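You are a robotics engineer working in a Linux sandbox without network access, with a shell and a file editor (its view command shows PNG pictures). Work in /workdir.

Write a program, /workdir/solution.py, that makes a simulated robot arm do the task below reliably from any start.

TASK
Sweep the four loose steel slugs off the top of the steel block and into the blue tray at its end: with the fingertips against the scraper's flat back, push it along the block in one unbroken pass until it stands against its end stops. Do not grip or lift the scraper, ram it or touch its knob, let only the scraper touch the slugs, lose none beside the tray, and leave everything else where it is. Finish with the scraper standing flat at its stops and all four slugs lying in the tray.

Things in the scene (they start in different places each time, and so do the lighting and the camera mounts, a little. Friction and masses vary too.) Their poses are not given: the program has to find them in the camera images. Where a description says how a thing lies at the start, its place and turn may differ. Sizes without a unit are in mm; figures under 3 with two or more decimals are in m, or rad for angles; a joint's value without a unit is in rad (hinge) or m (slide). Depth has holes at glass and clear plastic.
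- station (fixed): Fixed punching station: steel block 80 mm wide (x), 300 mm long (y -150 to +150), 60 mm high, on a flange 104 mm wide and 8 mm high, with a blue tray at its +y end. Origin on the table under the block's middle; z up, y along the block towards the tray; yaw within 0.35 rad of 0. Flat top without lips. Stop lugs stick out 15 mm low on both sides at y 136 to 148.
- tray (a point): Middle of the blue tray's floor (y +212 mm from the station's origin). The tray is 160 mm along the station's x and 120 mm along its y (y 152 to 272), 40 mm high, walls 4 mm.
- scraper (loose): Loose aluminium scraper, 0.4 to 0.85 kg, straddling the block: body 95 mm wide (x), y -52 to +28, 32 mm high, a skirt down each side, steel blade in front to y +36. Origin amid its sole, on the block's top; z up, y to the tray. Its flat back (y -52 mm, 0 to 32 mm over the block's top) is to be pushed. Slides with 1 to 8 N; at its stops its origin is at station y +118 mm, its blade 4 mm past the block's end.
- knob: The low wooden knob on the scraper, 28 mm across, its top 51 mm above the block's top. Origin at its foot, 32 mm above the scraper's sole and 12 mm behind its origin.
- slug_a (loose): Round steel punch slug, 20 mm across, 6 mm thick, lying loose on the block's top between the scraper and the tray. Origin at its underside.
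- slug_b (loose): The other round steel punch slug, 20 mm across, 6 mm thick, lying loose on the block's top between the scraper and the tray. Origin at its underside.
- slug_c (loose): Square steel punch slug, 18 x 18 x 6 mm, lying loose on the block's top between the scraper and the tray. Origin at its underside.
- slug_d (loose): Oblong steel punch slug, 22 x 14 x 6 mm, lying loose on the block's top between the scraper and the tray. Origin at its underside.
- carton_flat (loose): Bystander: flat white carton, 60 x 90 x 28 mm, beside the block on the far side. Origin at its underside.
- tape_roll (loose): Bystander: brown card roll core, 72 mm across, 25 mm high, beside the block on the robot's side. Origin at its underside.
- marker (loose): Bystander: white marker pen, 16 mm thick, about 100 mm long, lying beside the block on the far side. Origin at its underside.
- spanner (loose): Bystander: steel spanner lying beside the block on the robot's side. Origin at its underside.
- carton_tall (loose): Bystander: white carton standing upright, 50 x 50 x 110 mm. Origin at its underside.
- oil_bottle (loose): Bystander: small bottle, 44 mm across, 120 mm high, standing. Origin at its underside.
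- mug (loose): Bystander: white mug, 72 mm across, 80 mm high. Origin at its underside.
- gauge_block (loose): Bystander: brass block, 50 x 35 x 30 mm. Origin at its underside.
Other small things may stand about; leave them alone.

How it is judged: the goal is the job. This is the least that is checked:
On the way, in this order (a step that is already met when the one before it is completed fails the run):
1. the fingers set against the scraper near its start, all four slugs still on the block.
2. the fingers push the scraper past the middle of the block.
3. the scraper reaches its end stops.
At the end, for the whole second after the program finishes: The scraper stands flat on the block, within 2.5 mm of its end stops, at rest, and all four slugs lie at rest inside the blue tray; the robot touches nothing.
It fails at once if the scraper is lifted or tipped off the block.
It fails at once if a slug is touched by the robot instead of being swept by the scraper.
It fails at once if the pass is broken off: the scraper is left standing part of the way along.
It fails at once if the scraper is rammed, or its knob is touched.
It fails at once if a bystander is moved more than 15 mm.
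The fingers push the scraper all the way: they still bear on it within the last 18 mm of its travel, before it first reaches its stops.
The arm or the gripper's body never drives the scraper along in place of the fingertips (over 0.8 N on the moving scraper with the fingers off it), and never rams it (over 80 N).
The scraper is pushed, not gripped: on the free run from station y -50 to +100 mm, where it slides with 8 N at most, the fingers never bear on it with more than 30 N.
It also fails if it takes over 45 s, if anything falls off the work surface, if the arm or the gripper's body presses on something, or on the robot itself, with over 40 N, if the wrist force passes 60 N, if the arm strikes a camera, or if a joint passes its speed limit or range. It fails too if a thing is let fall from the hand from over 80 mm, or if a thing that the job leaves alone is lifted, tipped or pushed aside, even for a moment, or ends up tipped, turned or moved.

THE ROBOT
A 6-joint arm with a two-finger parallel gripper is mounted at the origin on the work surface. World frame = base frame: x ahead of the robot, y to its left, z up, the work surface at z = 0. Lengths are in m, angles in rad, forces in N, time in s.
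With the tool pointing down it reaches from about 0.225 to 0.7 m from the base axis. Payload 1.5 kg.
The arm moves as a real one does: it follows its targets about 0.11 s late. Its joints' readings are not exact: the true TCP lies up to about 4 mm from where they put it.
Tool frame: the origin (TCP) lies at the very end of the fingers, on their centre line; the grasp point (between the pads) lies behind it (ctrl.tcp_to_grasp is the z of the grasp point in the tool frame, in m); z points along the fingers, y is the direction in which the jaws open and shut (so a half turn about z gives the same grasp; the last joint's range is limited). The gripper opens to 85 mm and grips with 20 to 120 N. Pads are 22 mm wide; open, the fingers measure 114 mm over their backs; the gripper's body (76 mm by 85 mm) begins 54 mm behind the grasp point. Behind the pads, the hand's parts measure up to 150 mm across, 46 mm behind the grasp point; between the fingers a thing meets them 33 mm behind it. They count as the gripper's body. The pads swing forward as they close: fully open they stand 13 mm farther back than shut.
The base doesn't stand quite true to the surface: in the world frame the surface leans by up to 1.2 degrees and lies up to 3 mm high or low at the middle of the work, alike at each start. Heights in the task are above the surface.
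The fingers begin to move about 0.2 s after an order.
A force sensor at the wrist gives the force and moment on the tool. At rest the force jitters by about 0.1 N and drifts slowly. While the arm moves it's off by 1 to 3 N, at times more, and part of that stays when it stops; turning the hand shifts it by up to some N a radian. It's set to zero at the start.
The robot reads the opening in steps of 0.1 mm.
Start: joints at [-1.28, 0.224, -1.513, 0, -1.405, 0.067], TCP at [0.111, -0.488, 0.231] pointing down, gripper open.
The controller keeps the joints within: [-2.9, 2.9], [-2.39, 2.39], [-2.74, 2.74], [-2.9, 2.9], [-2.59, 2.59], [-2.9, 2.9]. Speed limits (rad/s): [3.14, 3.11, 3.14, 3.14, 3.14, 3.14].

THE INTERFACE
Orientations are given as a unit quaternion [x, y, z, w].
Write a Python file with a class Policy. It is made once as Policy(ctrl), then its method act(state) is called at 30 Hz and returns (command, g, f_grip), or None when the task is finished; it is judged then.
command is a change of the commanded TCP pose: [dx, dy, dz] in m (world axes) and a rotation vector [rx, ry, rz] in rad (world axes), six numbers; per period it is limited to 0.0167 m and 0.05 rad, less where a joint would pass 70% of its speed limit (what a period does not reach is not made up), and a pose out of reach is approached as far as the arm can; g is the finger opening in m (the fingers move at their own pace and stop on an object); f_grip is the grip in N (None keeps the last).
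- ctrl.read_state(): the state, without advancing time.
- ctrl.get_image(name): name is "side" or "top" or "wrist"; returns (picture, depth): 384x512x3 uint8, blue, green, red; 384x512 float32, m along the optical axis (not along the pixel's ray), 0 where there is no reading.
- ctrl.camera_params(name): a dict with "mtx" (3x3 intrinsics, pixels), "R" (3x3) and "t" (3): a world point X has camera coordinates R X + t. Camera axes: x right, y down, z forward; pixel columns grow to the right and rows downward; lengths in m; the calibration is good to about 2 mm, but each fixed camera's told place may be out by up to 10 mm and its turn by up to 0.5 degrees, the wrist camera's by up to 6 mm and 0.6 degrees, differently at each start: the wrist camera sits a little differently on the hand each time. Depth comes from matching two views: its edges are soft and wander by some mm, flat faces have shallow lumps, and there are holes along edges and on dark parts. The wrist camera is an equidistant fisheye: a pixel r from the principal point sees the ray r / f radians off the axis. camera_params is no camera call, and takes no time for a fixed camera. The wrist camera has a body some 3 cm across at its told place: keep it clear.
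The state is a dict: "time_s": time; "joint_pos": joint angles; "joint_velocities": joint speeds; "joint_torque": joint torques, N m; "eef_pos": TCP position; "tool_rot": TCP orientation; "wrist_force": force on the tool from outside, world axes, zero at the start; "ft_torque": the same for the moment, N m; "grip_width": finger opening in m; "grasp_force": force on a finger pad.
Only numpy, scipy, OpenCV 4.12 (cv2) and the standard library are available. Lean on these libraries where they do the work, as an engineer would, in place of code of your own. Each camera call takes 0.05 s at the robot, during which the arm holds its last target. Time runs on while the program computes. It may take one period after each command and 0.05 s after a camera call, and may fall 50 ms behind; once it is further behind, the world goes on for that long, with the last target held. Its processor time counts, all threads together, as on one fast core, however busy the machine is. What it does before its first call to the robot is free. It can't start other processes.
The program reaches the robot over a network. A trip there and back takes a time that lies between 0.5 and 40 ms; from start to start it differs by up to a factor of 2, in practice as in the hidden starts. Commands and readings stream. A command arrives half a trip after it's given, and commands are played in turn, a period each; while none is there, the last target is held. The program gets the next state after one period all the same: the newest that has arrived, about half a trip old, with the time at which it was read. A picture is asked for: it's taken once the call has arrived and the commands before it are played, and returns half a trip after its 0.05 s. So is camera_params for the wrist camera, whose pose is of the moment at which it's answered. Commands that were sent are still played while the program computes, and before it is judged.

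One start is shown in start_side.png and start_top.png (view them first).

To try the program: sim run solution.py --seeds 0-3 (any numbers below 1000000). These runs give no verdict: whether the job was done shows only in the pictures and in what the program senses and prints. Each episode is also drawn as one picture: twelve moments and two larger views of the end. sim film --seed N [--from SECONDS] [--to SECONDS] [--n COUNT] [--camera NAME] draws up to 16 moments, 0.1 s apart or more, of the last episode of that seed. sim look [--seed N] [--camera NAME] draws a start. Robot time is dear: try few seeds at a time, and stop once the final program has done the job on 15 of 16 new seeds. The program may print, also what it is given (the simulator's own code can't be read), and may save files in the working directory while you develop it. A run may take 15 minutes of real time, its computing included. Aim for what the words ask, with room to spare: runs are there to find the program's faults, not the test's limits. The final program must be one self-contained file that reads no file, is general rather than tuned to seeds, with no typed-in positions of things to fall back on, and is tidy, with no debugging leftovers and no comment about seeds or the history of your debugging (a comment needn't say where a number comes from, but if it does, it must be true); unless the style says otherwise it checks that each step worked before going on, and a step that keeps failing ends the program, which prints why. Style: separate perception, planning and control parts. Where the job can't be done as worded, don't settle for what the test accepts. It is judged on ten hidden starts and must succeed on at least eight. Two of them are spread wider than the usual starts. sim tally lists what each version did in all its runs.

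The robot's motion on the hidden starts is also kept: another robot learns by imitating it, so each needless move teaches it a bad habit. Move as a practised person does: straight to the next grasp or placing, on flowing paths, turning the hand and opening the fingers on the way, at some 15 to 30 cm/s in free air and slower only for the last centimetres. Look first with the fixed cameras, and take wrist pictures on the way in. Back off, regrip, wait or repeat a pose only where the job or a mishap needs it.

View /workdir/start_side.png

View /workdir/start_top.png

```bash
cd /workdir; ls -la; sim --help; sim run --help; sim look --help; nproc; python3 -c "import cv2,scipy,numpy;print(cv2.__version__,scipy.__version__,numpy.__version__)"; python3 -c "import matplotlib"
```

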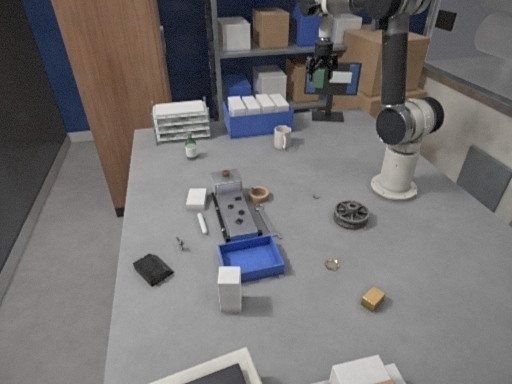

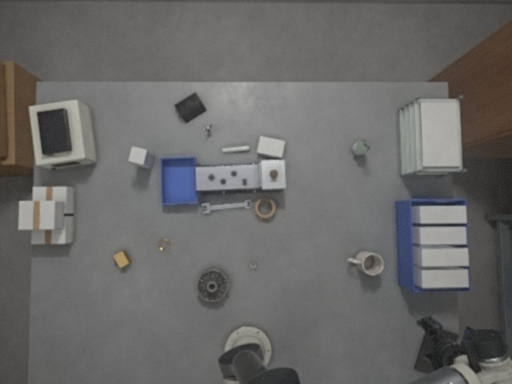

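```text
total 496
drwxr-xr-x  3 agent agent   4096 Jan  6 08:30 .
drwxr-xr-x 23 root  root    4096 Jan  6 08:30 ..
drwxr-xr-x  2 agent agent   4096 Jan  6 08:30 pics
-rw-r--r--  1 agent agent 266226 Jan  1  1970 start_side.png
-rw-r--r--  1 agent agent 226468 Jan  1  1970 start_top.png
usage: sim [-h] {run,look,film,tally} ...

positional arguments:
  {run,look,film,tally}

options:
  -h, --help            show this help message and exit
usage: sim run [-h] [--seeds SEEDS] [--film] program

positional arguments:
  program

options:
  -h, --help     show this help message and exit
  --seeds SEEDS
  --film
usage: sim look [-h] [--seed SEED] [--camera CAMERA]

options:
  -h, --help       show this help message and exit
  --seed SEED
  --camera CAMERA
4
4.12.0 1.16.1 2.3.5
Traceback (most recent call last):
  File "<string>", line 1, in <module>
    import matplotlib
ModuleNotFoundError: No module named 'matplotlib'
```

```bash
cd /workdir; mkdir -p data; cat > probe.py <<'E'
import numpy as np, pickle, time, os
class Policy:
    def __init__(s, ctrl):
        s.c=ctrl; d={}
        d['state']=ctrl.read_state()
        for n in ('top','side','wrist'):
            d[n]=ctrl.get_image(n); d[n+'_p']=ctrl.camera_params(n)
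        d['top2']=ctrl.get_image('top')
        print(d['state'], ctrl.tcp_to_grasp, [a for a in dir(ctrl) if a[0]!='_'])
        for n in ('top','side','wrist'): print(n,d[n+'_p'])
        pickle.dump(d,open('data/p_%d.pkl'%time.time_ns(),'wb'))
    def act(s,st): return None
E
sim run probe.py --seeds 0-5; ls data pics
```

```text
seed 0: ran (1.52 s)
  peaks (forces smoothed over 0.04 s; joint_speed as a share of its limit): {'wrist_N': 0.03, 'joint_speed': 0.0}
  printed:
    {'time_s': 0.0, 'joint_pos': array([-1.28044493e+00,  2.24346840e-01, -1.51382641e+00,  1.13951596e-04,
           -1.40459980e+00,  6.65354051e-02]), 'joint_velocities': array([ 0.00073572, -0.00050737, -0.00113352, -0.00050953, -0.00190287,
            0.00020168]), 'joint_torque': array([ 3.84088241e-01, -2.52285727e+01,  1.26796413e+01, -5.43635891e-01,
           -3.26725720e-03,  3.47673548e-03]), 'eef_pos': array([ 0.11088188, -0.48729121,  0.23074125]), 'tool_rot': array([ 7.81643513e-01, -6.23725153e-01, -4.52734409e-04, -3.82779464e-04]), 'wrist_force': array([0., 0., 0.]), 'ft_torque': array([-8.53014508e-05, -1.20021866e-03,  7.26024752e-04]), 'grasp_force': 0.0, 'grip_width': 0.085408} -0.0187 ['IKError', 'camera_params', 'get_image', 'read_state', 'tcp_to_grasp']
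    top {'mtx': array([[344.36917736,   0.        , 252.35524521],
           [  0.        , 344.36917736, 194.71299529],
           [  0.        ,   0.        ,   1.        ]]), 'R': array([[ 0.00833564, -0.99992882,  0.00853682],
           [-0.99902045, -0.00869848, -0.04338743],
           [ 0.0434586 , -0.0081668 , -0.99902185]]), 't': array([-0.00840796,  0.52326455,  1.21592719])}
    side {'mtx': array([[347.22111745,   0.        , 254.38822404],
           [  0.        , 347.22111745, 186.11852377],
           [  0.        ,   0.        ,   1.        ]]), 'R': array([[-0.97612801,  0.21667752,  0.01499894],
           [ 0.11261503,  0.56395856, -0.81808838],
           [-0.18572014, -0.79686988, -0.57489689]]), 't': array([0.50807266, 0.008226  , 1.29293777])}
    wrist {'mtx': array([[297.31863964,   0.        , 255.40140653],
           [  0.        , 297.31863964, 189.41624018],
           [  0.        ,   0.        ,   1.        ]]), 'R': array([[-9.75366776e-01, -2.20589106e-01,  3.12625004e-04],
           [-2.09570909e-01,  9.27088670e-01,  3.10783898e-01],
           [-6.88453733e-02,  3.03062771e-01, -9.50480547e-01]]), 't': array([-0.00456245,  0.43565752,  0.53503061])}
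seed 1: ran (1.52 s)
  peaks (forces smoothed over 0.04 s; joint_speed as a share of its limit): {'wrist_N': 0.03, 'joint_speed': 0.0}
  printed:
    {'time_s': 0.0, 'joint_pos': array([-1.28041489e+00,  2.24374372e-01, -1.51386831e+00,  8.40485287e-05,
           -1.40459131e+00,  6.66148665e-02]), 'joint_velocities': array([-2.42253353e-04,  1.82036142e-04, -9.24929500e-04,  2.02026332e-05,
            8.18535759e-04,  1.43566538e-03]), 'joint_torque': array([ 3.85952948e-01, -2.52398486e+01,  1.26838972e+01, -5.42358886e-01,
            6.23487442e-03,  8.04475752e-03]), 'eef_pos': array([ 0.11088382, -0.48727717,  0.23071131]), 'tool_rot': array([ 7.81629634e-01, -6.23742517e-01, -4.86193407e-04, -3.88021389e-04]), 'wrist_force': array([0., 0., 0.]), 'ft_torque': array([0.01391122, 0.00927361, 0.0052419 ]), 'grasp_force': 0.0, 'grip_width': 0.085408} -0.0187 ['IKError', 'camera_params', 'get_image', 'read_state', 'tcp_to_grasp']
    top {'mtx': array([[344.36917736,   0.        , 252.35524521],
           [  0.        , 344.36917736, 194.71299529],
           [  0.        ,   0.        ,   1.        ]]), 'R': array([[ 0.01496571, -0.99937372,  0.0320655 ],
           [-0.99881236, -0.01642904, -0.04586889],
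           [ 0.04636697, -0.03134096, -0.9984327 ]]), 't': array([-0.01791163,  0.51970507,  1.19356224])}
    side {'mtx': array([[347.22111745,   0.        , 254.38822404],
           [  0.        , 347.22111745, 186.11852377],
           [  0.        ,   0.        ,   1.        ]]), 'R': array([[-0.96732047,  0.25318788,  0.01367516],
           [ 0.13147511,  0.54696435, -0.82676738],
           [-0.2168073 , -0.79795106, -0.56237771]]), 't': array([0.48595338, 0.01256969, 1.30643253])}
    wrist {'mtx': array([[297.31863964,   0.        , 255.40140653],
           [  0.        , 297.31863964, 189.41624018],
           [  0.        ,   0.        ,   1.        ]]), 'R': array([[-9.75366776e-01, -2.20589109e-01,  3.12635252e-04],
           [-2.09570894e-01,  9.27088605e-01,  3.10784104e-01],
           [-6.88454291e-02,  3.03062970e-01, -9.50480480e-01]]), 't': array([-0.00456241,  0.43565955,  0.53502209])}
seed 2: ran (1.52 s)
  peaks (forces smoothed over 0.04 s; joint_speed as a share of its limit): {'wrist_N': 0.03, 'joint_speed': 0.0}
  printed:
    {'time_s': 0.0, 'joint_pos': array([-1.28037446e+00,  2.24375400e-01, -1.51384898e+00,  1.11150141e-04,
           -1.40462399e+00,  6.66389679e-02]), 'joint_velocities': array([-0.00041861, -0.00070094,  0.00118207,  0.00058932,  0.00013327,
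           -0.00083821]), 'joint_torque': array([ 3.84119132e-01, -2.52474284e+01,  1.26793052e+01, -5.43807313e-01,
           -2.48700472e-03, -6.15693251e-03]), 'eef_pos': array([ 0.11091057, -0.48726746,  0.23071768]), 'tool_rot': array([ 7.81633322e-01, -6.23737888e-01, -4.84495848e-04, -4.03086148e-04]), 'wrist_force': array([0., 0., 0.]), 'ft_torque': array([-0.00021355,  0.002021  ,  0.00152402]), 'grasp_force': 0.0, 'grip_width': 0.085408} -0.0187 ['IKError', 'camera_params', 'get_image', 'read_state', 'tcp_to_grasp']
    top {'mtx': array([[344.36917736,   0.        , 252.35524521],
           [  0.        , 344.36917736, 194.71299529],
           [  0.        ,   0.        ,   1.        ]]), 'R': array([[ 1.29287332e-03, -9.99761328e-01, -2.18086239e-02],
           [-9.99172509e-01, -4.04920795e-04, -4.06710359e-02],
           [ 4.06524981e-02,  2.18431599e-02, -9.98934558e-01]]), 't': array([0.02358386, 0.51476129, 1.20193314])}
    side {'mtx': array([[347.22111745,   0.        , 254.38822404],
           [  0.        , 347.22111745, 186.11852377],
           [  0.        ,   0.        ,   1.        ]]), 'R': array([[-0.97671021,  0.21276935,  0.02768328],
           [ 0.09916754,  0.56206161, -0.82112882],
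           [-0.19027075, -0.79925963, -0.57007113]]), 't': array([0.503022  , 0.02004824, 1.30660466])}
    wrist {'mtx': array([[297.31863964,   0.        , 255.40140653],
           [  0.        , 297.31863964, 189.41624018],
           [  0.        ,   0.        ,   1.        ]]), 'R': array([[-9.75366776e-01, -2.20589106e-01,  3.12625004e-04],
           [-2.09570909e-01,  9.27088670e-01,  3.10783898e-01],
           [-6.88453733e-02,  3.03062771e-01, -9.50480547e-01]]), 't': array([-0.00455421,  0.43567433,  0.53501135])}
seed 3: ran (1.52 s)
  peaks (forces smoothed over 0.04 s; joint_speed as a share of its limit): {'wrist_N': 0.03, 'joint_speed': 0.0}
  printed:
    {'time_s': 0.0, 'joint_pos': array([-1.28040359e+00,  2.24369995e-01, -1.51387899e+00,  1.07736131e-04,
           -1.40455088e+00,  6.65990373e-02]), 'joint_velocities': array([-0.00065152,  0.00063934,  0.00043751,  0.00087084, -0.00100304,
           -0.0005061 ]), 'joint_torque': array([ 3.76922122e-01, -2.52601631e+01,  1.26773680e+01, -5.34160171e-01,
            1.57073358e-03, -1.19597325e-03]), 'eef_pos': array([ 0.11089863, -0.48728187,  0.23070793]), 'tool_rot': array([ 7.81636875e-01, -6.23733459e-01, -4.65515719e-04, -3.87884494e-04]), 'wrist_force': array([0., 0., 0.]), 'ft_torque': array([-0.01095153,  0.00171531,  0.00834863]), 'grasp_force': 0.0, 'grip_width': 0.085408} -0.0187 ['IKError', 'camera_params', 'get_image', 'read_state', 'tcp_to_grasp']
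    top {'mtx': array([[344.36917736,   0.        , 252.35524521],
           [  0.        , 344.36917736, 194.71299529],
           [  0.        ,   0.        ,   1.        ]]), 'R': array([[ 0.01512715, -0.99986586,  0.00627971],
           [-0.99987964, -0.0151484 , -0.00335017],
           [ 0.00344484, -0.00622827, -0.99997467]]), 't': array([-0.02076438,  0.49850506,  1.25192289])}
    side {'mtx': array([[347.22111745,   0.        , 254.38822404],
           [  0.        , 347.22111745, 186.11852377],
           [  0.        ,   0.        ,   1.        ]]), 'R': array([[-0.96948187,  0.24422197,  0.02146013],
           [ 0.12349725,  0.56210468, -0.81779384],
           [-0.21178606, -0.79018603, -0.57511104]]), 't': array([ 0.48650949, -0.01316989,  1.31776021])}
    wrist {'mtx': array([[297.31863964,   0.        , 255.40140653],
           [  0.        , 297.31863964, 189.41624018],
           [  0.        ,   0.        ,   1.        ]]), 'R': array([[-9.75366776e-01, -2.20589109e-01,  3.12635252e-04],
           [-2.09570894e-01,  9.27088605e-01,  3.10784104e-01],
           [-6.88454291e-02,  3.03062970e-01, -9.50480480e-01]]), 't': array([-0.0045596 ,  0.43566253,  0.5350269 ])}
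seed 4: ran (1.52 s)
  peaks (forces smoothed over 0.04 s; joint_speed as a share of its limit): {'wrist_N': 0.03, 'joint_speed': 0.0}
  printed:
    {'time_s': 0.0, 'joint_pos': array([-1.28040781e+00,  2.24375637e-01, -1.51385747e+00,  1.31824548e-04,
           -1.40458504e+00,  6.65969895e-02]), 'joint_velocities': array([-0.00012604,  0.00026762, -0.00011952, -0.00055221, -0.0013764 ,
            0.00053809]), 'joint_torque': array([ 3.82619511e-01, -2.52541002e+01,  1.26773295e+01, -5.40397308e-01,
           -1.01771270e-02, -4.66836123e-03]), 'eef_pos': array([ 0.11090281, -0.48727762,  0.23071306]), 'tool_rot': array([ 7.81634946e-01, -6.23735866e-01, -4.66250754e-04, -4.02856583e-04]), 'wrist_force': array([0., 0., 0.]), 'ft_torque': array([ 0.00194272, -0.00363352,  0.01700312]), 'grasp_force': 0.0, 'grip_width': 0.085408} -0.0187 ['IKError', 'camera_params', 'get_image', 'read_state', 'tcp_to_grasp']
    top {'mtx': array([[344.36917736,   0.        , 252.35524521],
           [  0.        , 344.36917736, 194.71299529],
           [  0.        ,   0.        ,   1.        ]]), 'R': array([[-0.02990715, -0.99952118,  0.00793594],
           [-0.99867232,  0.02954672, -0.04219701],
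           [ 0.04194232, -0.0091874 , -0.99907779]]), 't': array([0.0030987 , 0.53356338, 1.21675834])}
    side {'mtx': array([[347.22111745,   0.        , 254.38822404],
           [  0.        , 347.22111745, 186.11852377],
           [  0.        ,   0.        ,   1.        ]]), 'R': array([[-0.97974166,  0.20016243,  0.00642491],
           [ 0.11061528,  0.56761907, -0.81582649],
           [-0.16694472, -0.7985885 , -0.57826107]]), 't': array([ 0.52382597, -0.00298232,  1.28451946])}
    wrist {'mtx': array([[297.31863964,   0.        , 255.40140653],
           [  0.        , 297.31863964, 189.41624018],
           [  0.        ,   0.        ,   1.        ]]), 'R': array([[-9.75366776e-01, -2.20589106e-01,  3.12625004e-04],
           [-2.09570909e-01,  9.27088670e-01,  3.10783898e-01],
           [-6.88453733e-02,  3.03062771e-01, -9.50480547e-01]]), 't': array([-0.0045653 ,  0.43565568,  0.53502093])}
seed 5: ran (1.52 s)
  peaks (forces smoothed over 0.04 s; joint_speed as a share of its limit): {'wrist_N': 0.03, 'joint_speed': 0.0}
  printed:
    {'time_s': 0.0, 'joint_pos': array([-1.28040133e+00,  2.24343782e-01, -1.51386528e+00,  6.19233167e-05,
           -1.40457934e+00,  6.65592418e-02]), 'joint_velocities': array([ 0.00041281,  0.00142529, -0.00040674, -0.00118319, -0.00028779,
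            0.00017945]), 'joint_torque': array([ 3.83470068e-01, -2.52698602e+01,  1.26687167e+01, -5.36433991e-01,
           -1.24850331e-02,  4.04049473e-03]), 'eef_pos': array([ 0.11088569, -0.48728329,  0.23072883]), 'tool_rot': array([ 7.81652369e-01, -6.23714050e-01, -4.73683133e-04, -3.66070011e-04]), 'wrist_force': array([0., 0., 0.]), 'ft_torque': array([-0.01636364, -0.00575527, -0.00139605]), 'grasp_force': 0.0, 'grip_width': 0.085408} -0.0187 ['IKError', 'camera_params', 'get_image', 'read_state', 'tcp_to_grasp']
    top {'mtx': array([[344.36917736,   0.        , 252.35524521],
           [  0.        , 344.36917736, 194.71299529],
           [  0.        ,   0.        ,   1.        ]]), 'R': array([[-0.00940835, -0.99982477,  0.01618397],
           [-0.99936613,  0.00884587, -0.03448317],
           [ 0.03433397, -0.01649815, -0.99927423]]), 't': array([-0.00965355,  0.51313066,  1.23015617])}
    side {'mtx': array([[347.22111745,   0.        , 254.38822404],
           [  0.        , 347.22111745, 186.11852377],
           [  0.        ,   0.        ,   1.        ]]), 'R': array([[-9.67341014e-01,  2.53478494e-01, -1.22209507e-04],
           [ 1.47121330e-01,  5.61061188e-01, -8.14595395e-01],
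           [-2.06413847e-01, -7.88009515e-01, -5.80029592e-01]]), 't': array([ 0.48455326, -0.0020566 ,  1.31165552])}
    wrist {'mtx': array([[297.31863964,   0.        , 255.40140653],
           [  0.        , 297.31863964, 189.41624018],
           [  0.        ,   0.        ,   1.        ]]), 'R': array([[-9.75366776e-01, -2.20589106e-01,  3.12625004e-04],
           [-2.09570909e-01,  9.27088670e-01,  3.10783898e-01],
           [-6.88453733e-02,  3.03062771e-01, -9.50480547e-01]]), 't': array([-0.00455395,  0.43567332,  0.5350173 ])}
6 run
data:
p_1799224301626064938.pkl
p_1799224301638852207.pkl
p_1799224301644477861.pkl
p_1799224301648006104.pkl
p_1799224304639164553.pkl
p_1799224304932086233.pkl

pics:
```

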